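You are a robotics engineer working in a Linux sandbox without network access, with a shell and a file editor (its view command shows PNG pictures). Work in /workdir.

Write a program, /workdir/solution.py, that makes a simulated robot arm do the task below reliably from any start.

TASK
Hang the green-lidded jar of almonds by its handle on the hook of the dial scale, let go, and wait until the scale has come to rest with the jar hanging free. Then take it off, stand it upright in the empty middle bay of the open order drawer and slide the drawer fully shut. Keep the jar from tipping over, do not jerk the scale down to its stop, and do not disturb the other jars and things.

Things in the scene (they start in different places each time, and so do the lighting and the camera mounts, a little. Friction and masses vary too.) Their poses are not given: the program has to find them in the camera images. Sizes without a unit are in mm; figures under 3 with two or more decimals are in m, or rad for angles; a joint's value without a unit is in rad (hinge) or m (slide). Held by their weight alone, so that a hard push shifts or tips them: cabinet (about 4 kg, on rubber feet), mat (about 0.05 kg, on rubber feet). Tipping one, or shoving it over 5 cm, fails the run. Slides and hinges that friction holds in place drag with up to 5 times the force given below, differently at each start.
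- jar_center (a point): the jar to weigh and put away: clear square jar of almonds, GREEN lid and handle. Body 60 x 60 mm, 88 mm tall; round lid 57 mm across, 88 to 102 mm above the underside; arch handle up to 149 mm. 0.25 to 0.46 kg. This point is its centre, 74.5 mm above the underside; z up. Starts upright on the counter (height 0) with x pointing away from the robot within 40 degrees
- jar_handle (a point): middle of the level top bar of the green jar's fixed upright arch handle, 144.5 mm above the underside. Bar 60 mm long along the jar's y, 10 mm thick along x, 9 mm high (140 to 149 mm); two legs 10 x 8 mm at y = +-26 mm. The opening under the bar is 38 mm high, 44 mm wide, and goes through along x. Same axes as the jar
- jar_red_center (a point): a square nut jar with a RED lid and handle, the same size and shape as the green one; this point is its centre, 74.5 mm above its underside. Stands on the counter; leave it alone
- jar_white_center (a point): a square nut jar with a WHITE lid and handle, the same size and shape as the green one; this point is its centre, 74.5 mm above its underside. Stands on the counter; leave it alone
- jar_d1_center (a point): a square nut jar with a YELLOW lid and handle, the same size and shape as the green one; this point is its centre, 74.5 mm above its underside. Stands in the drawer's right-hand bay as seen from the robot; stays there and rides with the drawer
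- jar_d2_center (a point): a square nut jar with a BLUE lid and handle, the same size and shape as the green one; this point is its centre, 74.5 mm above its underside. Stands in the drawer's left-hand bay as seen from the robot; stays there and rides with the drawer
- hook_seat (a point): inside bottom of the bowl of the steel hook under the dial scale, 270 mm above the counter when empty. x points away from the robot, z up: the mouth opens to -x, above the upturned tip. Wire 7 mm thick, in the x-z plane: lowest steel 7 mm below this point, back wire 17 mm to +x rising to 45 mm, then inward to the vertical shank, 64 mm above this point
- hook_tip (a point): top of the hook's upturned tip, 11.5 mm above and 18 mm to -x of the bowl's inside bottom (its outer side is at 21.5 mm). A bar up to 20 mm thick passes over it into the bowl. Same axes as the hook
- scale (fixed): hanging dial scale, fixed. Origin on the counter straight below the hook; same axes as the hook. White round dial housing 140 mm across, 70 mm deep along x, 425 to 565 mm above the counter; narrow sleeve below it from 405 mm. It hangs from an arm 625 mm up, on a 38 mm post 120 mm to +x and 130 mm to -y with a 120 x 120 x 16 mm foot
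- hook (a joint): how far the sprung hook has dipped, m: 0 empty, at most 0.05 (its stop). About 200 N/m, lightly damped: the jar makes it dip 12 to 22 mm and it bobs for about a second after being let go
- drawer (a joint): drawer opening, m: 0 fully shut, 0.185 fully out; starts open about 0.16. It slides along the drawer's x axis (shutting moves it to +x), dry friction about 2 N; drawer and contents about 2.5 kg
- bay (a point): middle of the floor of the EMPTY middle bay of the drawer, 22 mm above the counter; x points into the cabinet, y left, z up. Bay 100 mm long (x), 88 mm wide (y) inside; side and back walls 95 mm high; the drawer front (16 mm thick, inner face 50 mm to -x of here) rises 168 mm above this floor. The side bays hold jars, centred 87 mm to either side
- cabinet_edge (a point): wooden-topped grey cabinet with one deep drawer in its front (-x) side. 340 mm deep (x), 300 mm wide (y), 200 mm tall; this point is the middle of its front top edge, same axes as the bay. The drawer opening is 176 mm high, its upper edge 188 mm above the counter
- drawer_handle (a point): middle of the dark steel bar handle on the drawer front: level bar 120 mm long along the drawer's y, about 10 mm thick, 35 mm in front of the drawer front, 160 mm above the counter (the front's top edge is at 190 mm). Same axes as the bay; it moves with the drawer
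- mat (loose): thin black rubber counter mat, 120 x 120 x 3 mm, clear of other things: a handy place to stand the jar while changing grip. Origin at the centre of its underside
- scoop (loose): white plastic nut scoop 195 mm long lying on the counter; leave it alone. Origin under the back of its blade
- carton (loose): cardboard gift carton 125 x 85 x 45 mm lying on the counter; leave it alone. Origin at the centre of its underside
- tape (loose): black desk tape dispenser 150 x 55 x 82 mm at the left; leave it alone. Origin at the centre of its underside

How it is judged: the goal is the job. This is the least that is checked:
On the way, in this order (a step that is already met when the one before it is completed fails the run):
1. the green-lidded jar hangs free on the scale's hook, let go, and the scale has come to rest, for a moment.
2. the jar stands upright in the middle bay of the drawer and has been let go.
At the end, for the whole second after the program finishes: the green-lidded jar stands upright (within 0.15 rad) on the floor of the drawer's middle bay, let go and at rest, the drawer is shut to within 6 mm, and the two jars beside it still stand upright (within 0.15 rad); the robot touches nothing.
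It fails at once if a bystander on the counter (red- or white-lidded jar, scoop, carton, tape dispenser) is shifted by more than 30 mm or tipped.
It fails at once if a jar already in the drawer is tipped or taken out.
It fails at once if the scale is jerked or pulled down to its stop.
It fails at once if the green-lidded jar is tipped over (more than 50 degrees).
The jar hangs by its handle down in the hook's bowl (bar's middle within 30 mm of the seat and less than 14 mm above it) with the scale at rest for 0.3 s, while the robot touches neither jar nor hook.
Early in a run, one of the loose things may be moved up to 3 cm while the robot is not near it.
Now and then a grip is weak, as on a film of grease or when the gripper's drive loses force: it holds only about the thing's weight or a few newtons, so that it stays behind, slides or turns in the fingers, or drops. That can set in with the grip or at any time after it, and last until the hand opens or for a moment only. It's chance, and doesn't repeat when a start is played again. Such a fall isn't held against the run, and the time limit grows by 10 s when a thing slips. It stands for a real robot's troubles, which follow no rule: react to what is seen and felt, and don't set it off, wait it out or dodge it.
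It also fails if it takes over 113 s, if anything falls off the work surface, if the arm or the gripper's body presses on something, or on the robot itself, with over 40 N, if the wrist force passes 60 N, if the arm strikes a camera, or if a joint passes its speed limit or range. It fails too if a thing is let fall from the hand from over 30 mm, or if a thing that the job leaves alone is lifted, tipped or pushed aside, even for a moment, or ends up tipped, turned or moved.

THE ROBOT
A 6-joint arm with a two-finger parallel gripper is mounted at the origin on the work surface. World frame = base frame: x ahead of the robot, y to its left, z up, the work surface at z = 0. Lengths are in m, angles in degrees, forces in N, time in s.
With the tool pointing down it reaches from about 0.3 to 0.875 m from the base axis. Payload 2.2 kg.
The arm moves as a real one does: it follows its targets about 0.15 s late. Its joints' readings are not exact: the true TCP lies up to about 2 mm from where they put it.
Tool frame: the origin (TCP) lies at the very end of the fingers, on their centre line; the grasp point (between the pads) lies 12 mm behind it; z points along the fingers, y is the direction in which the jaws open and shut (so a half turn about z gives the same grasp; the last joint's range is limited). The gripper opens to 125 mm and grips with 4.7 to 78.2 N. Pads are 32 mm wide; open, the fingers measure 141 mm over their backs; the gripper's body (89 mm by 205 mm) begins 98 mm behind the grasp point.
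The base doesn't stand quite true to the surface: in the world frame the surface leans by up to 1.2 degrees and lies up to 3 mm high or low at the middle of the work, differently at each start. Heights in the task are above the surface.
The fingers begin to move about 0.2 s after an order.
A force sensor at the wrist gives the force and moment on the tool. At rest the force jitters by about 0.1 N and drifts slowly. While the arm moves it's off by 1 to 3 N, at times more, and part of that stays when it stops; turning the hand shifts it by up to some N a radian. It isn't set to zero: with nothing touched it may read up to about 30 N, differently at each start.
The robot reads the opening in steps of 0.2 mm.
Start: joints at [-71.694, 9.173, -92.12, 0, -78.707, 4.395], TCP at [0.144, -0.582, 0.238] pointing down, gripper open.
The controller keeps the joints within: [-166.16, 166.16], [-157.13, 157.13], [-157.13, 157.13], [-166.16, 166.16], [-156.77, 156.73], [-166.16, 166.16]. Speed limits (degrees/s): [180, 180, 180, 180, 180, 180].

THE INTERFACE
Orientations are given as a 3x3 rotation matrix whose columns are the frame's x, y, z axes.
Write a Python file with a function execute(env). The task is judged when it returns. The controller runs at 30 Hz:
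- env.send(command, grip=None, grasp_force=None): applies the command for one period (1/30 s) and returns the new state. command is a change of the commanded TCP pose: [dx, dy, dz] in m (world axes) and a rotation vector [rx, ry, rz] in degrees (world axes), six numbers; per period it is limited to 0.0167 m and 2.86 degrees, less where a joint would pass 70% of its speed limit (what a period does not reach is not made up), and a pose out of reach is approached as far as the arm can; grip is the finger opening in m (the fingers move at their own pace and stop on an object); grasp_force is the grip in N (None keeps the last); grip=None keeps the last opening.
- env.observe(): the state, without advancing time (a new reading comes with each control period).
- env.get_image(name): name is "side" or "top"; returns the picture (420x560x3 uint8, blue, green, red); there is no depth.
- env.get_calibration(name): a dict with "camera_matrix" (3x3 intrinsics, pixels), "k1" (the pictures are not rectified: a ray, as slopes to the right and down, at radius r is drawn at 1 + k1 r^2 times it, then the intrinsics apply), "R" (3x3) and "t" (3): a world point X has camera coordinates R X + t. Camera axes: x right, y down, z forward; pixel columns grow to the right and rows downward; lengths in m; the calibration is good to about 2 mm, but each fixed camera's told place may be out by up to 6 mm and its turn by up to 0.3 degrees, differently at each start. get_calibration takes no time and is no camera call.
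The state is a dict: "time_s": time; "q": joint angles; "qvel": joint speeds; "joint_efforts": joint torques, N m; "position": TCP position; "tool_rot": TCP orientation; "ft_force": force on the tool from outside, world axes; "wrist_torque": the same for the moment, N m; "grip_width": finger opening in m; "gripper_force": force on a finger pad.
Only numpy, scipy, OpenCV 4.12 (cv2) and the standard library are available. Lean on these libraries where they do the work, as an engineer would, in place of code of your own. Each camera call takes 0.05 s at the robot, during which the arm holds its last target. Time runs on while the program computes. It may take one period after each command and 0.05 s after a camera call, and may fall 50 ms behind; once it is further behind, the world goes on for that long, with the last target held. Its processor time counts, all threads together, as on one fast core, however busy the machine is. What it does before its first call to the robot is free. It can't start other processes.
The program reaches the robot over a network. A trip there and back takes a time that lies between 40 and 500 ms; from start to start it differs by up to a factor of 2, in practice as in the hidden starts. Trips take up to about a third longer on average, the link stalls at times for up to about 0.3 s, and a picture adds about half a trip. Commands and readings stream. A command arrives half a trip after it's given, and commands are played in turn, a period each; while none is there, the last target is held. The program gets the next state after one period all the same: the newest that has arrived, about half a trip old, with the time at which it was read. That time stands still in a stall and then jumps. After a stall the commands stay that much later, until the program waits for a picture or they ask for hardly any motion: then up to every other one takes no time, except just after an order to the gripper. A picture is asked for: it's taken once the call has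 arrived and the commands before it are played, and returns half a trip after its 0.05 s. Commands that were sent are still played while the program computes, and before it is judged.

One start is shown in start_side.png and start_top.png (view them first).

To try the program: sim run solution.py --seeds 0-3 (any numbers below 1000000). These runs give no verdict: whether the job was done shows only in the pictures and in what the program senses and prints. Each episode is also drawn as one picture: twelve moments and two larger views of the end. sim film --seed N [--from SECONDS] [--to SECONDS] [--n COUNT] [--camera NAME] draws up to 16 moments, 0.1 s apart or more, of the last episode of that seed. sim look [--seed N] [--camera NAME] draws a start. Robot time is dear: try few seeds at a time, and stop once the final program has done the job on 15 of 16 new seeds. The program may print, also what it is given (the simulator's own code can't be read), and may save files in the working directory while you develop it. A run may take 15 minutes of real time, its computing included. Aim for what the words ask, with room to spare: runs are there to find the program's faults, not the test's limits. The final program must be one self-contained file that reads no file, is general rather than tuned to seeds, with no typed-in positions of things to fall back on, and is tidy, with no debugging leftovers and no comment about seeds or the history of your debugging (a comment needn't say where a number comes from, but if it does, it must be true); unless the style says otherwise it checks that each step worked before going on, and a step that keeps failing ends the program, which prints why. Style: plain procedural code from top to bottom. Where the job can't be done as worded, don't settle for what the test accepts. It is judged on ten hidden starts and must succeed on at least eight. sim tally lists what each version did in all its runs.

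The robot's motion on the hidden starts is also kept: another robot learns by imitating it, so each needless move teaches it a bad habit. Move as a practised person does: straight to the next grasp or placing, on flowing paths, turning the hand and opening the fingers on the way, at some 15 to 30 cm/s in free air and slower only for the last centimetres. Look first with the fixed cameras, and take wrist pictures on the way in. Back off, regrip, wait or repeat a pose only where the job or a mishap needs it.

View /workdir/start_side.png

View /workdir/start_top.png

```bash
cd /workdir; ls -la; sim --help; sim run --help; sim look --help; sim film --help; nproc; python3 -V; python3 -c "import scipy,matplotlib;print(scipy.__version__)"
```

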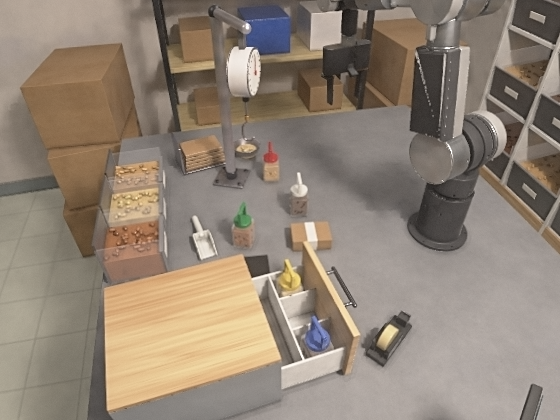

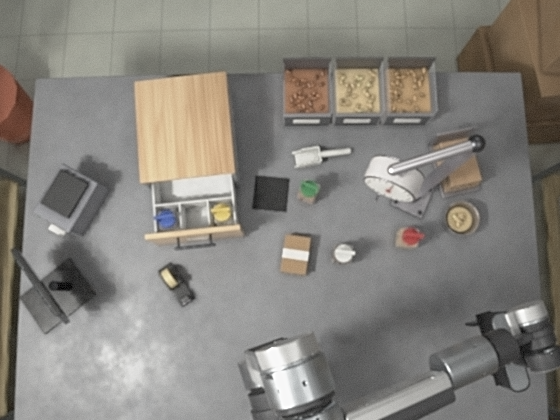

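```text
total 664
drwxr-xr-x  3 agent agent   4096 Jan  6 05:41 .
drwxr-xr-x 23 root  root    4096 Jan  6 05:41 ..
drwxr-xr-x  2 agent agent   4096 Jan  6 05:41 pics
-rw-r--r--  1 agent agent 324605 Jan  1  1970 start_side.png
-rw-r--r--  1 agent agent 337866 Jan  1  1970 start_top.png
usage: sim [-h] {run,look,film,tally} ...

positional arguments:
  {run,look,film,tally}

options:
  -h, --help            show this help message and exit
usage: sim run [-h] [--seeds SEEDS] [--film] program

positional arguments:
  program

options:
  -h, --help     show this help message and exit
  --seeds SEEDS
  --film
usage: sim look [-h] [--seed SEED] [--camera CAMERA]

options:
  -h, --help       show this help message and exit
  --seed SEED
  --camera CAMERA
usage: sim film [-h] [--seed SEED] [--from START] [--to STOP] [--n N]
                [--camera CAMERA]

options:
  -h, --help       show this help message and exit
  --seed SEED
  --from START
  --to STOP
  --n N
  --camera CAMERA
4
Python 3.13.15
Traceback (most recent call last):
  File "<string>", line 1, in <module>
    import scipy,matplotlib;print(scipy.__version__)
    ^^^^^^^^^^^^^^^^^^^^^^^
ModuleNotFoundError: No module named 'matplotlib'
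```

```bash
cd /workdir; mkdir -p data dev; cat > dev/probe.py <<'E'
import numpy as np, cv2, pickle, time
def execute(env):
    s=env.observe()
    d={'s':s}
    for n in('side','top'):
        d['cal_'+n]=env.get_calibration(n)
        d[n]=[env.get_image(n) for _ in range(3)]
        print(n,d['cal_'+n], env.observe()['time_s'])
    print(s)
    k=int(abs(d['cal_top']['t'][0])*1e6)
    pickle.dump(d,open('data/probe_%d.pkl'%k,'wb'))
    print('key',k)
E
sim look --seed 1; ls pics; time sim run dev/probe.py --seeds 0-1; ls data pics
```

```text
picture: /workdir/pics/look_1.png
look_1.png
seed 0: ran (2.7 s)
  peaks (forces smoothed over 0.04 s; joint_speed as a share of its limit): {'wrist_N': 0.17, 'joint_speed': 0.0}
  printed:
    side {'camera_matrix': array([[394.06510413,   0.        , 275.00915635],
           [  0.        , 394.06510413, 206.10826929],
           [  0.        ,   0.        ,   1.        ]]), 'k1': -0.08358283019499345, 'R': array([[-0.98327382,  0.18112319,  0.01915698],
           [ 0.10658733,  0.65752415, -0.74585597],
           [-0.14768799, -0.73133876, -0.66583172]]), 't': array([0.56663053, 0.09171679, 1.32138447])} 0.6417
    top {'camera_matrix': array([[524.57523009,   0.        , 277.51852965],
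           [  0.        , 524.57523009, 214.08660505],
           [  0.        ,   0.        ,   1.        ]]), 'k1': -0.08685993341094977, 'R': array([[-0.00729632, -0.99991847, -0.01047941],
           [-0.98230932,  0.00912809, -0.18704299],
           [ 0.1871234 ,  0.0089293 , -0.98229583]]), 't': array([-0.02651812,  0.59605543,  1.6749979 ])} 1.3333
    {'time_s': 0.0, 'q': array([-71.68870368,   9.17358147, -92.12348166,   0.14402816,
           -78.71000804,   4.39194644]), 'qvel': array([ 0.10536645, -0.04549769, -0.11210813, -0.02062213, -0.04546161,
           -0.01071708]), 'joint_efforts': array([-2.02724667e-01, -4.35209350e+01,  3.40739922e+01, -1.87961583e+00,
            2.51769551e-02,  7.57248397e-03]), 'position': array([ 0.14523137, -0.58201519,  0.23830012]), 'tool_rot': array([[ 2.40078360e-01, -9.70750783e-01,  2.30171003e-03],
           [-9.70753462e-01, -2.40076910e-01,  8.91079901e-04],
           [-3.12429080e-04, -2.44832199e-03, -9.99996954e-01]]), 'ft_force': array([  3.7797292 ,   7.31012802, -12.24736577]), 'wrist_torque': array([ 0.25179355, -0.00976578,  0.07283719]), 'gripper_force': 0.0, 'grip_width': 0.12509499999999998}
    key 26518
seed 1: ran (2.7 s)
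  peaks (forces smoothed over 0.04 s; joint_speed as a share of its limit): {'wrist_N': 0.83, 'joint_speed': 0.0}
  printed:
    side {'camera_matrix': array([[394.06510413,   0.        , 275.00915635],
           [  0.        , 394.06510413, 206.10826929],
           [  0.        ,   0.        ,   1.        ]]), 'k1': -0.08358283019499345, 'R': array([[-9.76958036e-01,  2.13431287e-01, -2.84734294e-04],
           [ 1.41026185e-01,  6.44529208e-01, -7.51461054e-01],
           [-1.60201780e-01, -7.34186071e-01, -6.59777389e-01]]), 't': array([0.56315271, 0.06201309, 1.34754526])} 0.6417
    top {'camera_matrix': array([[524.57523009,   0.        , 277.51852965],
           [  0.        , 524.57523009, 214.08660505],
           [  0.        ,   0.        ,   1.        ]]), 'k1': -0.08685993341094977, 'R': array([[-1.99024330e-02, -9.99792017e-01, -4.45141544e-03],
           [-9.84060592e-01,  2.03758352e-02, -1.76662323e-01],
           [ 1.76716282e-01,  8.64452461e-04, -9.84261453e-01]]), 't': array([-1.27554010e-03,  5.93432820e-01,  1.70176738e+00])} 1.3417
    {'time_s': 0.0, 'q': array([-71.69946037,   9.52639417, -92.6904569 ,   0.12449568,
           -78.68920422,   4.39492677]), 'qvel': array([-0.09672601,  0.41044772, -0.67137796,  0.10597044, -0.09925615,
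            0.12146841]), 'joint_efforts': array([ 6.29921233e-01, -3.95516509e+01,  2.99688255e+01, -1.69458981e+00,
           -1.16491377e-01,  1.78253128e-02]), 'position': array([ 0.14327138, -0.5768658 ,  0.22941029]), 'tool_rot': array([[ 2.39869647e-01, -9.70800647e-01, -2.94225397e-03],
           [-9.70674404e-01, -2.39885982e-01,  1.56817716e-02],
           [-1.59296795e-02, -9.05610412e-04, -9.99872704e-01]]), 'ft_force': array([ 1.10116644, -6.93652568, -3.15727383]), 'wrist_torque': array([ 0.023722  , -0.00243461,  0.02717586]), 'gripper_force': 0.0, 'grip_width': 0.12509499999999998}
    key 1275
2 run
data:
probe_1275.pkl
probe_26518.pkl

pics:
look_1.png

real	0m6.918s
user	0m0.036s
sys	0m0.004s
```

View /workdir/pics/look_1.png

```bash
cd /workdir; python3 -c "
import cv2,pickle,numpy as np
print(cv2.imread('pics/look_1.png').shape)
d=pickle.load(open('data/probe_26518.pkl','rb'))
for n in('side','top'):
    a=np.array(d[n]).astype(float); print(a.std(0).mean())
    cv2.imwrite('dev/%s.png'%n,cv2.resize(d[n][0],None,fx=3,fy=3,interpolation=cv2.INTER_CUBIC))
"; sim tally
```

View /workdir/dev/side.png

View /workdir/dev/top.png

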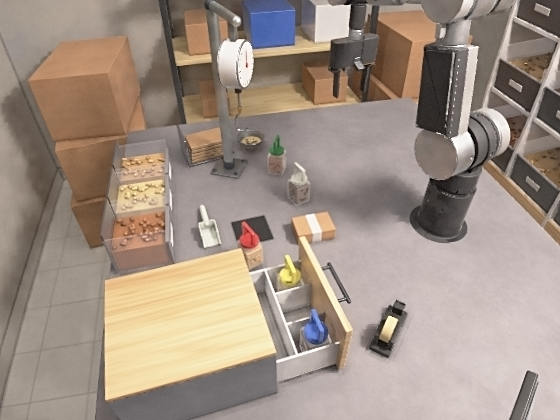

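```text
(420, 560, 3)
1.0296034539006405
2.045988267268078
version 1, dev/probe.py: 2 runs, on seeds 0-1; peak wrist force 1 N, highest fall 0 mm, largest shift of a thing to be left alone 0 mm
The program as it stands hasn't run.
```

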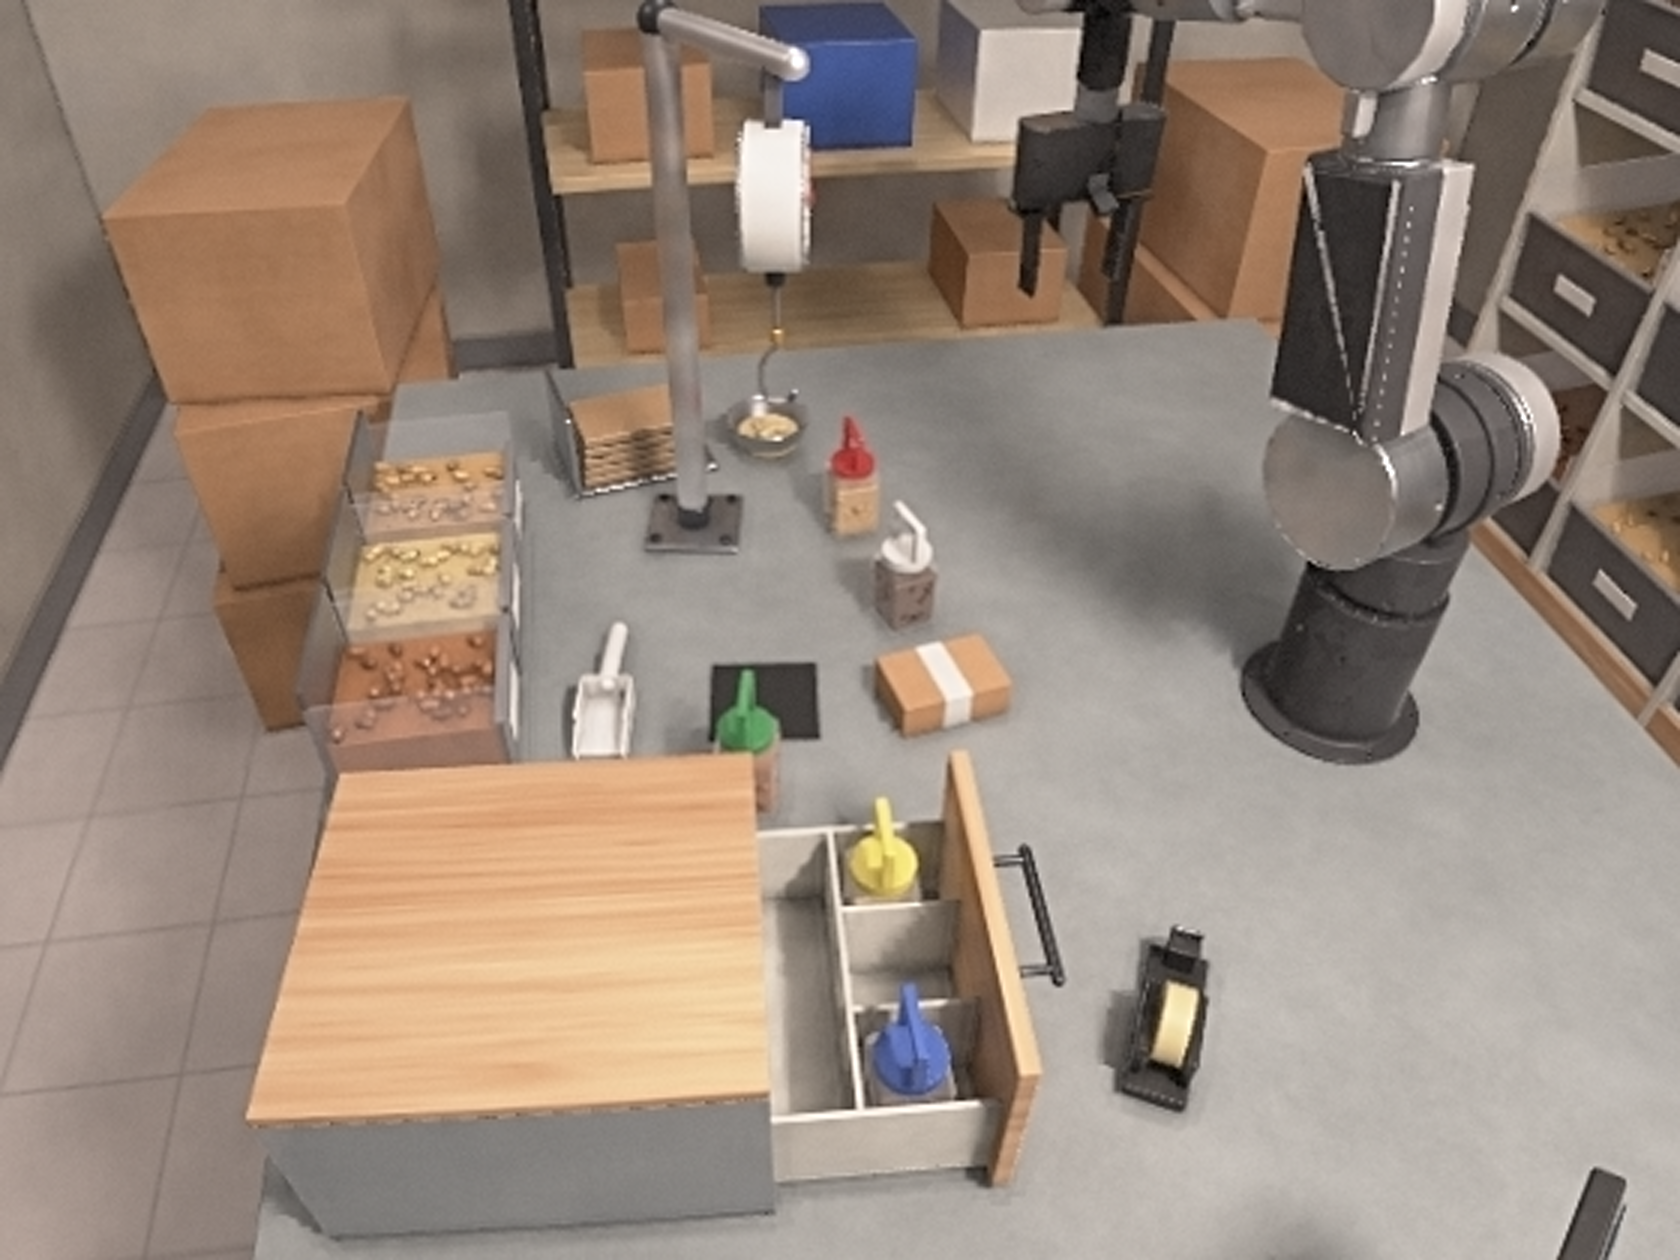

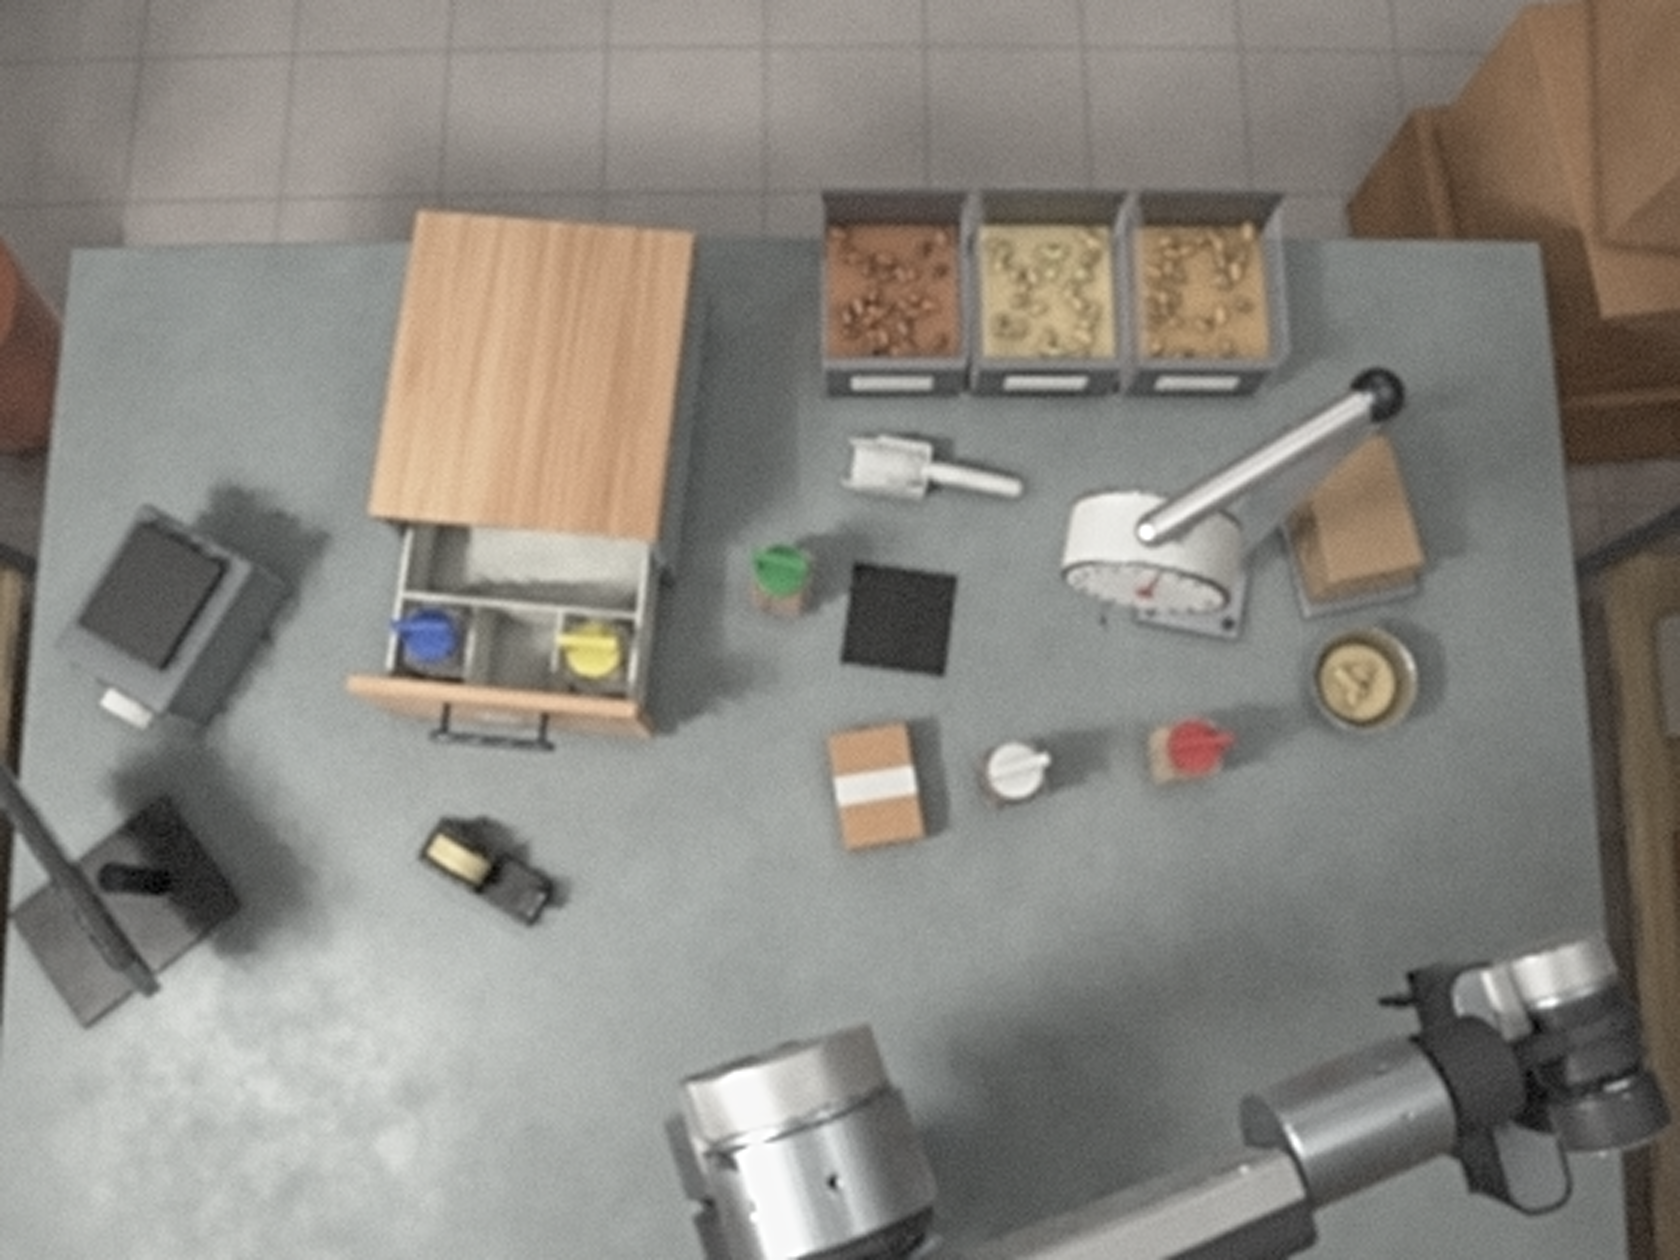

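```bash
cd /workdir; for s in 2 3 4 5 6 7 8 9 10 11 12 13; do sim look --seed $s --camera top >/dev/null; ls pics | head -0; cp pics/look_$s*.png dev/lt_$s.png; sim look --seed $s --camera side >/dev/null; done; ls pics
```

```text
look_1.png
look_10.png
look_11.png
look_12.png
look_13.png
look_14.png
look_15.png
look_16.png
look_17.png
look_18.png
look_19.png
look_2.png
look_20.png
look_21.png
look_22.png
look_23.png
look_24.png
look_25.png
look_3.png
look_4.png
look_5.png
look_6.png
look_7.png
look_8.png
look_9.png
```

```bash
cd /workdir; rm dev/lt_*; python3 -c "
import cv2,numpy as np
T=[cv2.imread('pics/look_%d.png'%(2+2*i))[40:340,90:520] for i in range(12)]
S=[cv2.imread('pics/look_%d.png'%(3+2*i))[0:420,70:450] for i in range(12)]
cv2.imwrite('dev/a.png',np.vstack([np.hstack(T[i*4:i*4+4]) for i in range(3)]))
cv2.imwrite('dev/b.png',np.vstack([np.hstack(S[i*4:i*4+4]) for i in range(3)]))
"
```

View /workdir/dev/a.png

View /workdir/dev/b.png

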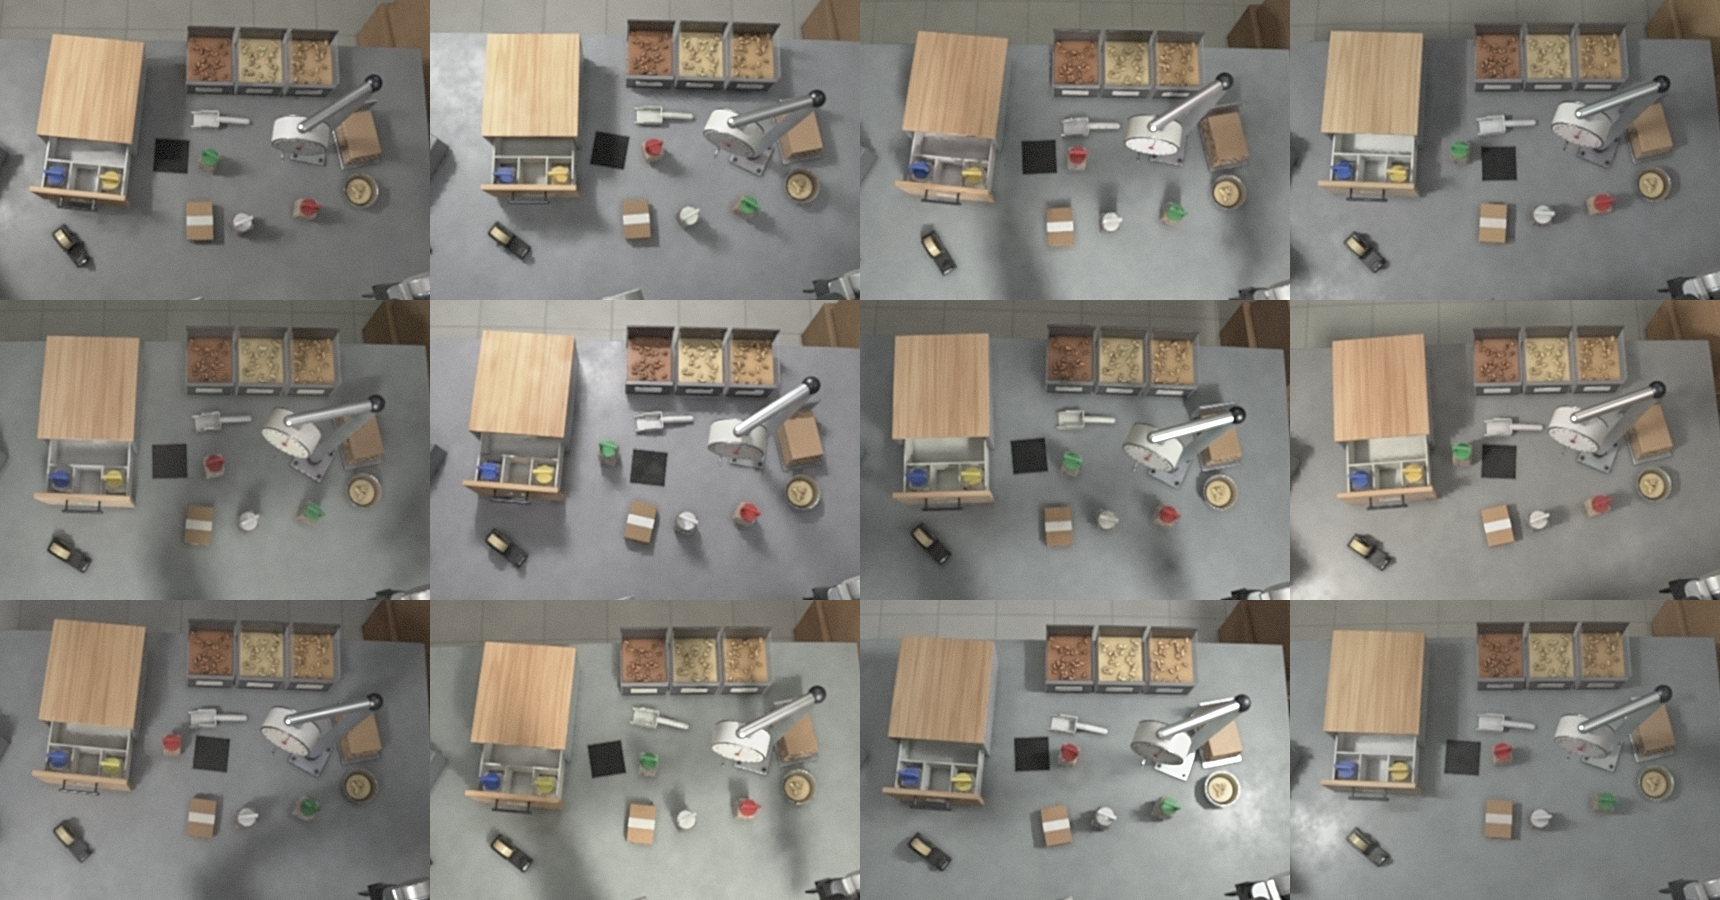

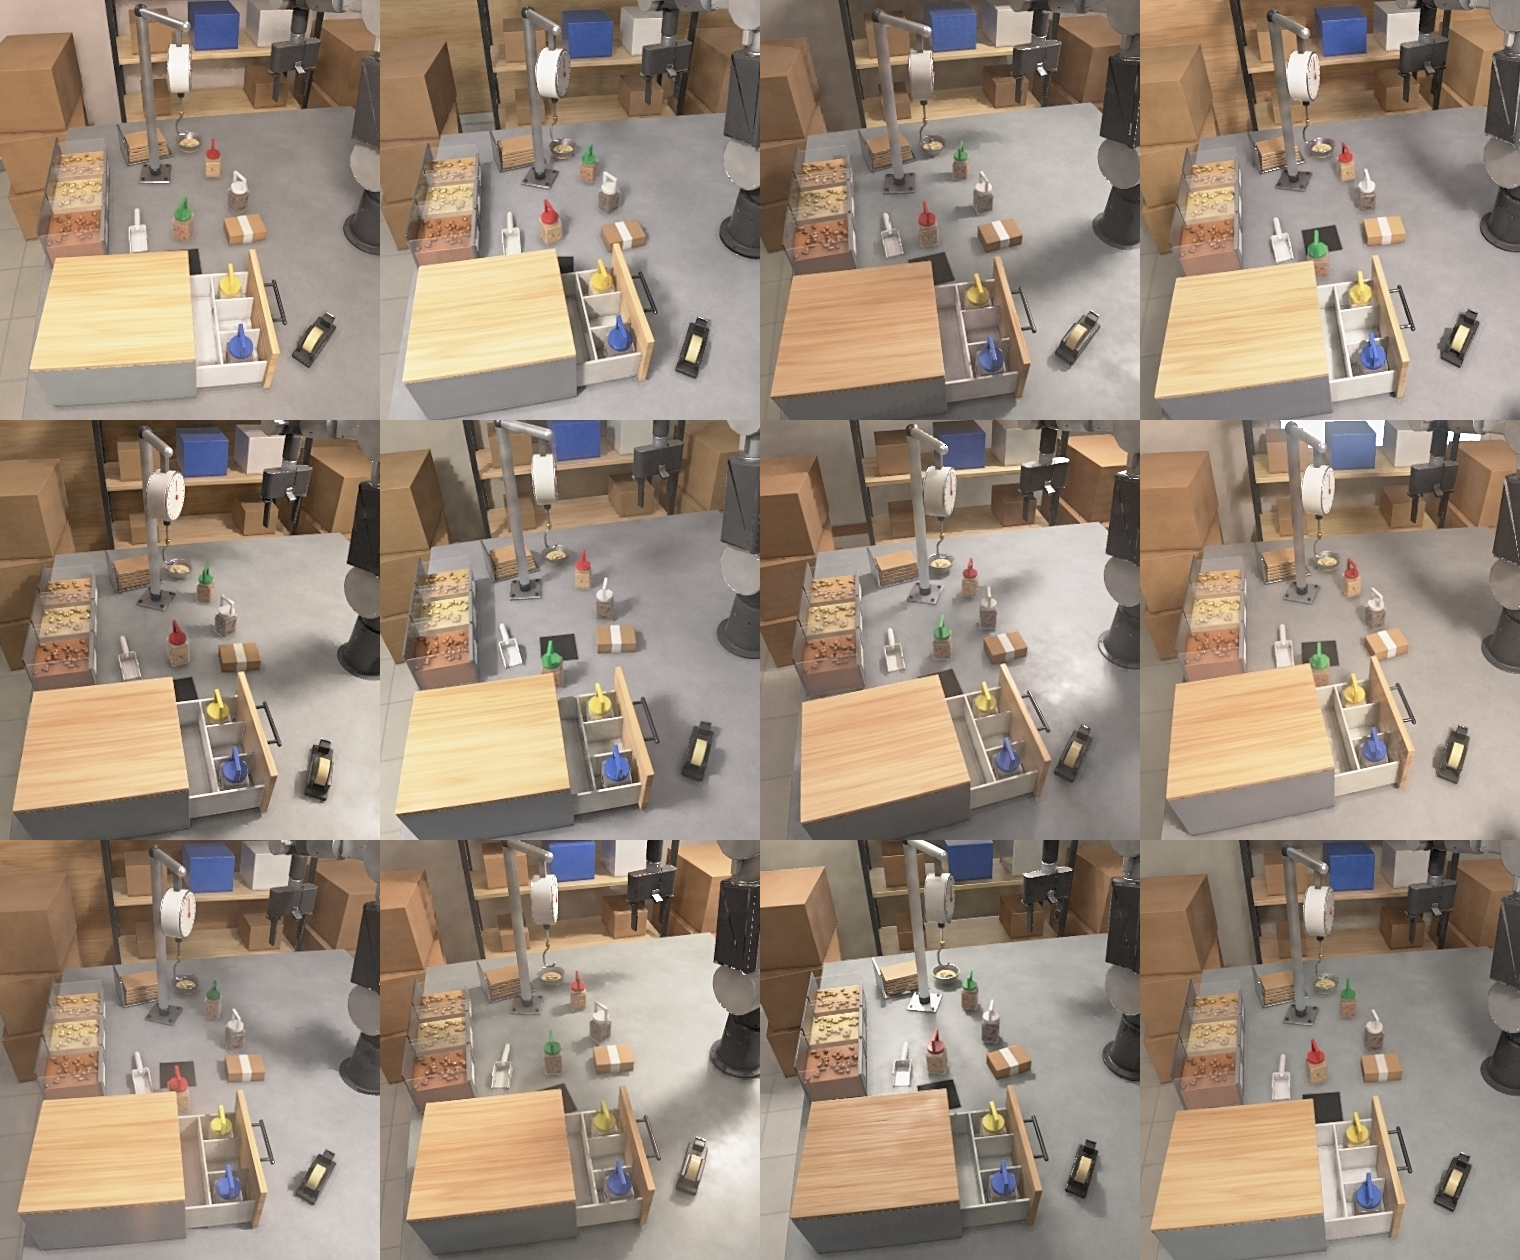

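```bash
cd /workdir; cat > dev/u.py <<'E'
import numpy as np,cv2,pickle
def back(cal,uv,z):
    n=cv2.undistortPoints(np.array([[uv]],float),cal['camera_matrix'],np.array([cal['k1'],0,0,0]))[0,0]
    d=cal['R'].T@[n[0],n[1],1];c=-cal['R'].T@cal['t']
    return c+d*(z-c[2])/d[2]
E
python3 -c "
import sys;sys.path.insert(0,'dev')
from u import *
np.set_printoptions(precision=3,suppress=True)
d=pickle.load(open('data/probe_26518.pkl','rb'))
t=d['cal_top'];s=d['cal_side']
print(-t['R'].T@t['t'],-s['R'].T@s['t'])
f=lambda c,u,v,z:back(c,((u-1)/3,(v-1)/3),z)
for n,a in dict(green=(781,570,.102),red=(1193,750,.102),white=(1014,772,.102),cabFR=(657,538,.2),cabFL=(371,515,.2),cabBR=(694,233,.2),frontR=(637,712,.19),frontL=(348,684,.19),blue=(430,636,.124),yel=(593,652,.124),armend=(1146,530,.625),post=(1380,393,.625),tip=(1103,620,.28)).items(): print(n,f(t,*a))
for n,a in dict(green=(747,725,.102),cabFR=(752,755,.2),cabFL=(770,1100,.2),armend=(797,63,.625),post=(652,14,.625),seat=(777,400,.27),collar=(777,335,.345),foot=(694,522,.016)).items(): print(n,f(s,*a))
"
cat > dev/probe2.py <<'E'
import numpy as np, cv2, pickle
from scipy.spatial.transform import Rotation as Ro, Slerp
def tool(yaw,pitch,flip):
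    y,p=np.radians([yaw,pitch])
    z=np.array([np.cos(y)*np.cos(p),np.sin(y)*np.cos(p),-np.sin(p)]);yy=np.array([-np.sin(y),np.cos(y),0])*flip
    return np.c_[np.cross(yy,z),yy,z]
def execute(env):
    log=[];shots=[]
    for i in range(10): s=env.send([0]*6)
    cal={n:env.get_calibration(n) for n in('side','top')}
    P=[s['position'].copy(),s['tool_rot'].copy()]
    def shot():
        for i in range(12): log.append((env.send([0]*6),P[0].copy(),P[1].copy()))
        im={n:env.get_image(n) for n in cal}; s=env.observe(); shots.append((s,im)); print(s['time_s'],s['q'].round(1),s['position']-P[0],s['ft_force'])
    def go(p,R,T,grip=None):
        p0,R0=P; n=int(T*30); sl=Slerp([0,1],Ro.from_matrix([R0,R]))
        for i in range(1,n+1):
            u=i/n;u=u*u*(3-2*u); pp=p0+(np.array(p)-p0)*u;RR=sl(u).as_matrix()
            s=env.send(np.r_[pp-P[0],Ro.from_matrix(RR@P[1].T).as_rotvec(degrees=True)],grip=grip);P[:]=pp,RR
            log.append((s,pp,RR))
    shot()
    go([.45,-.3,.25],tool(-30,53,-1),2.5);shot()
    go([.6,0,.25],tool(0,53,-1),2.,.09);shot()
    go([.55,.3,.33],tool(0,90,-1),2.,.06);shot()
    go([.55,.35,.40],tool(80,30,-1),2.5,.125);shot()
    go([.55,.35,.40],tool(0,50,-1),2.,.1);shot()
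    pickle.dump((cal,log,shots),open('data/move.pkl','wb'))
E
sim run dev/probe2.py --seeds 0
```

```text
[ 0.272 -0.047  1.757] [0.743 0.803 0.937]
green [0.668 0.024 0.102]
red [ 0.468 -0.412  0.102]
white [ 0.447 -0.221  0.102]
cabFR [0.68  0.147 0.2  ]
cabFL [0.708 0.445 0.2  ]
cabBR [1.016 0.113 0.2  ]
frontR [0.502 0.166 0.19 ]
frontL [0.533 0.463 0.19 ]
blue [0.595 0.398 0.124]
yel [0.576 0.223 0.124]
armend [ 0.571 -0.27   0.625]
post [ 0.678 -0.455  0.625]
tip [ 0.573 -0.292  0.28 ]
green [0.66  0.024 0.102]
cabFR [0.67 0.15 0.2 ]
cabFL [0.7   0.449 0.2  ]
armend [ 0.566 -0.261  0.625]
post [ 0.68  -0.441  0.625]
seat [ 0.582 -0.285  0.27 ]
collar [ 0.581 -0.29   0.345]
foot [ 0.672 -0.421  0.016]
seed 0: ran (17.91 s)
  peaks (forces smoothed over 0.04 s; joint_speed as a share of its limit): {'wrist_N': 1.1, 'joint_speed': 0.7}
  printed:
    1.15 [-71.7   9.2 -92.1   0.1 -78.7   4.4] [ 2.38172943e-05 -7.97594605e-06  3.80728323e-07] [  3.68967863   7.21066255 -12.24257579]
    4.5167 [ -27.9  -35.3 -136.7   -2.1  -41.6    3.3] [-0.00094863 -0.00043672  0.000288  ] [ -0.35267535   5.35300437 -16.17555603]
    7.4083 [   7.3  -24.2 -130.4   -7.5  -37.3   11.8] [-0.00093146 -0.00044934  0.00016981] [ -2.57150691   3.33083178 -15.87081491]
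    10.2833 [ 32.9  11.4 -79.9  -0.1 -88.8  32.9] [-9.29311661e-04 -3.10442367e-04  2.06385281e-05] [ -3.87296029   3.28875681 -12.18667596]
    13.6667 [   3.3   -5.5 -105.1   61.4  -73.6  -92. ] [-0.00092785 -0.00037936  0.00013437] [ -0.94026879  -1.54475244 -17.48642673]
    16.55 [  51.4  -17.5 -114.4  -32.9  -55.    56.6] [-0.00158505 -0.00140632 -0.00238979] [ -2.51351378   3.06036908 -16.15502722]
seed 0 drawn, picture: /workdir/pics/film_3_0.png
1 run
```

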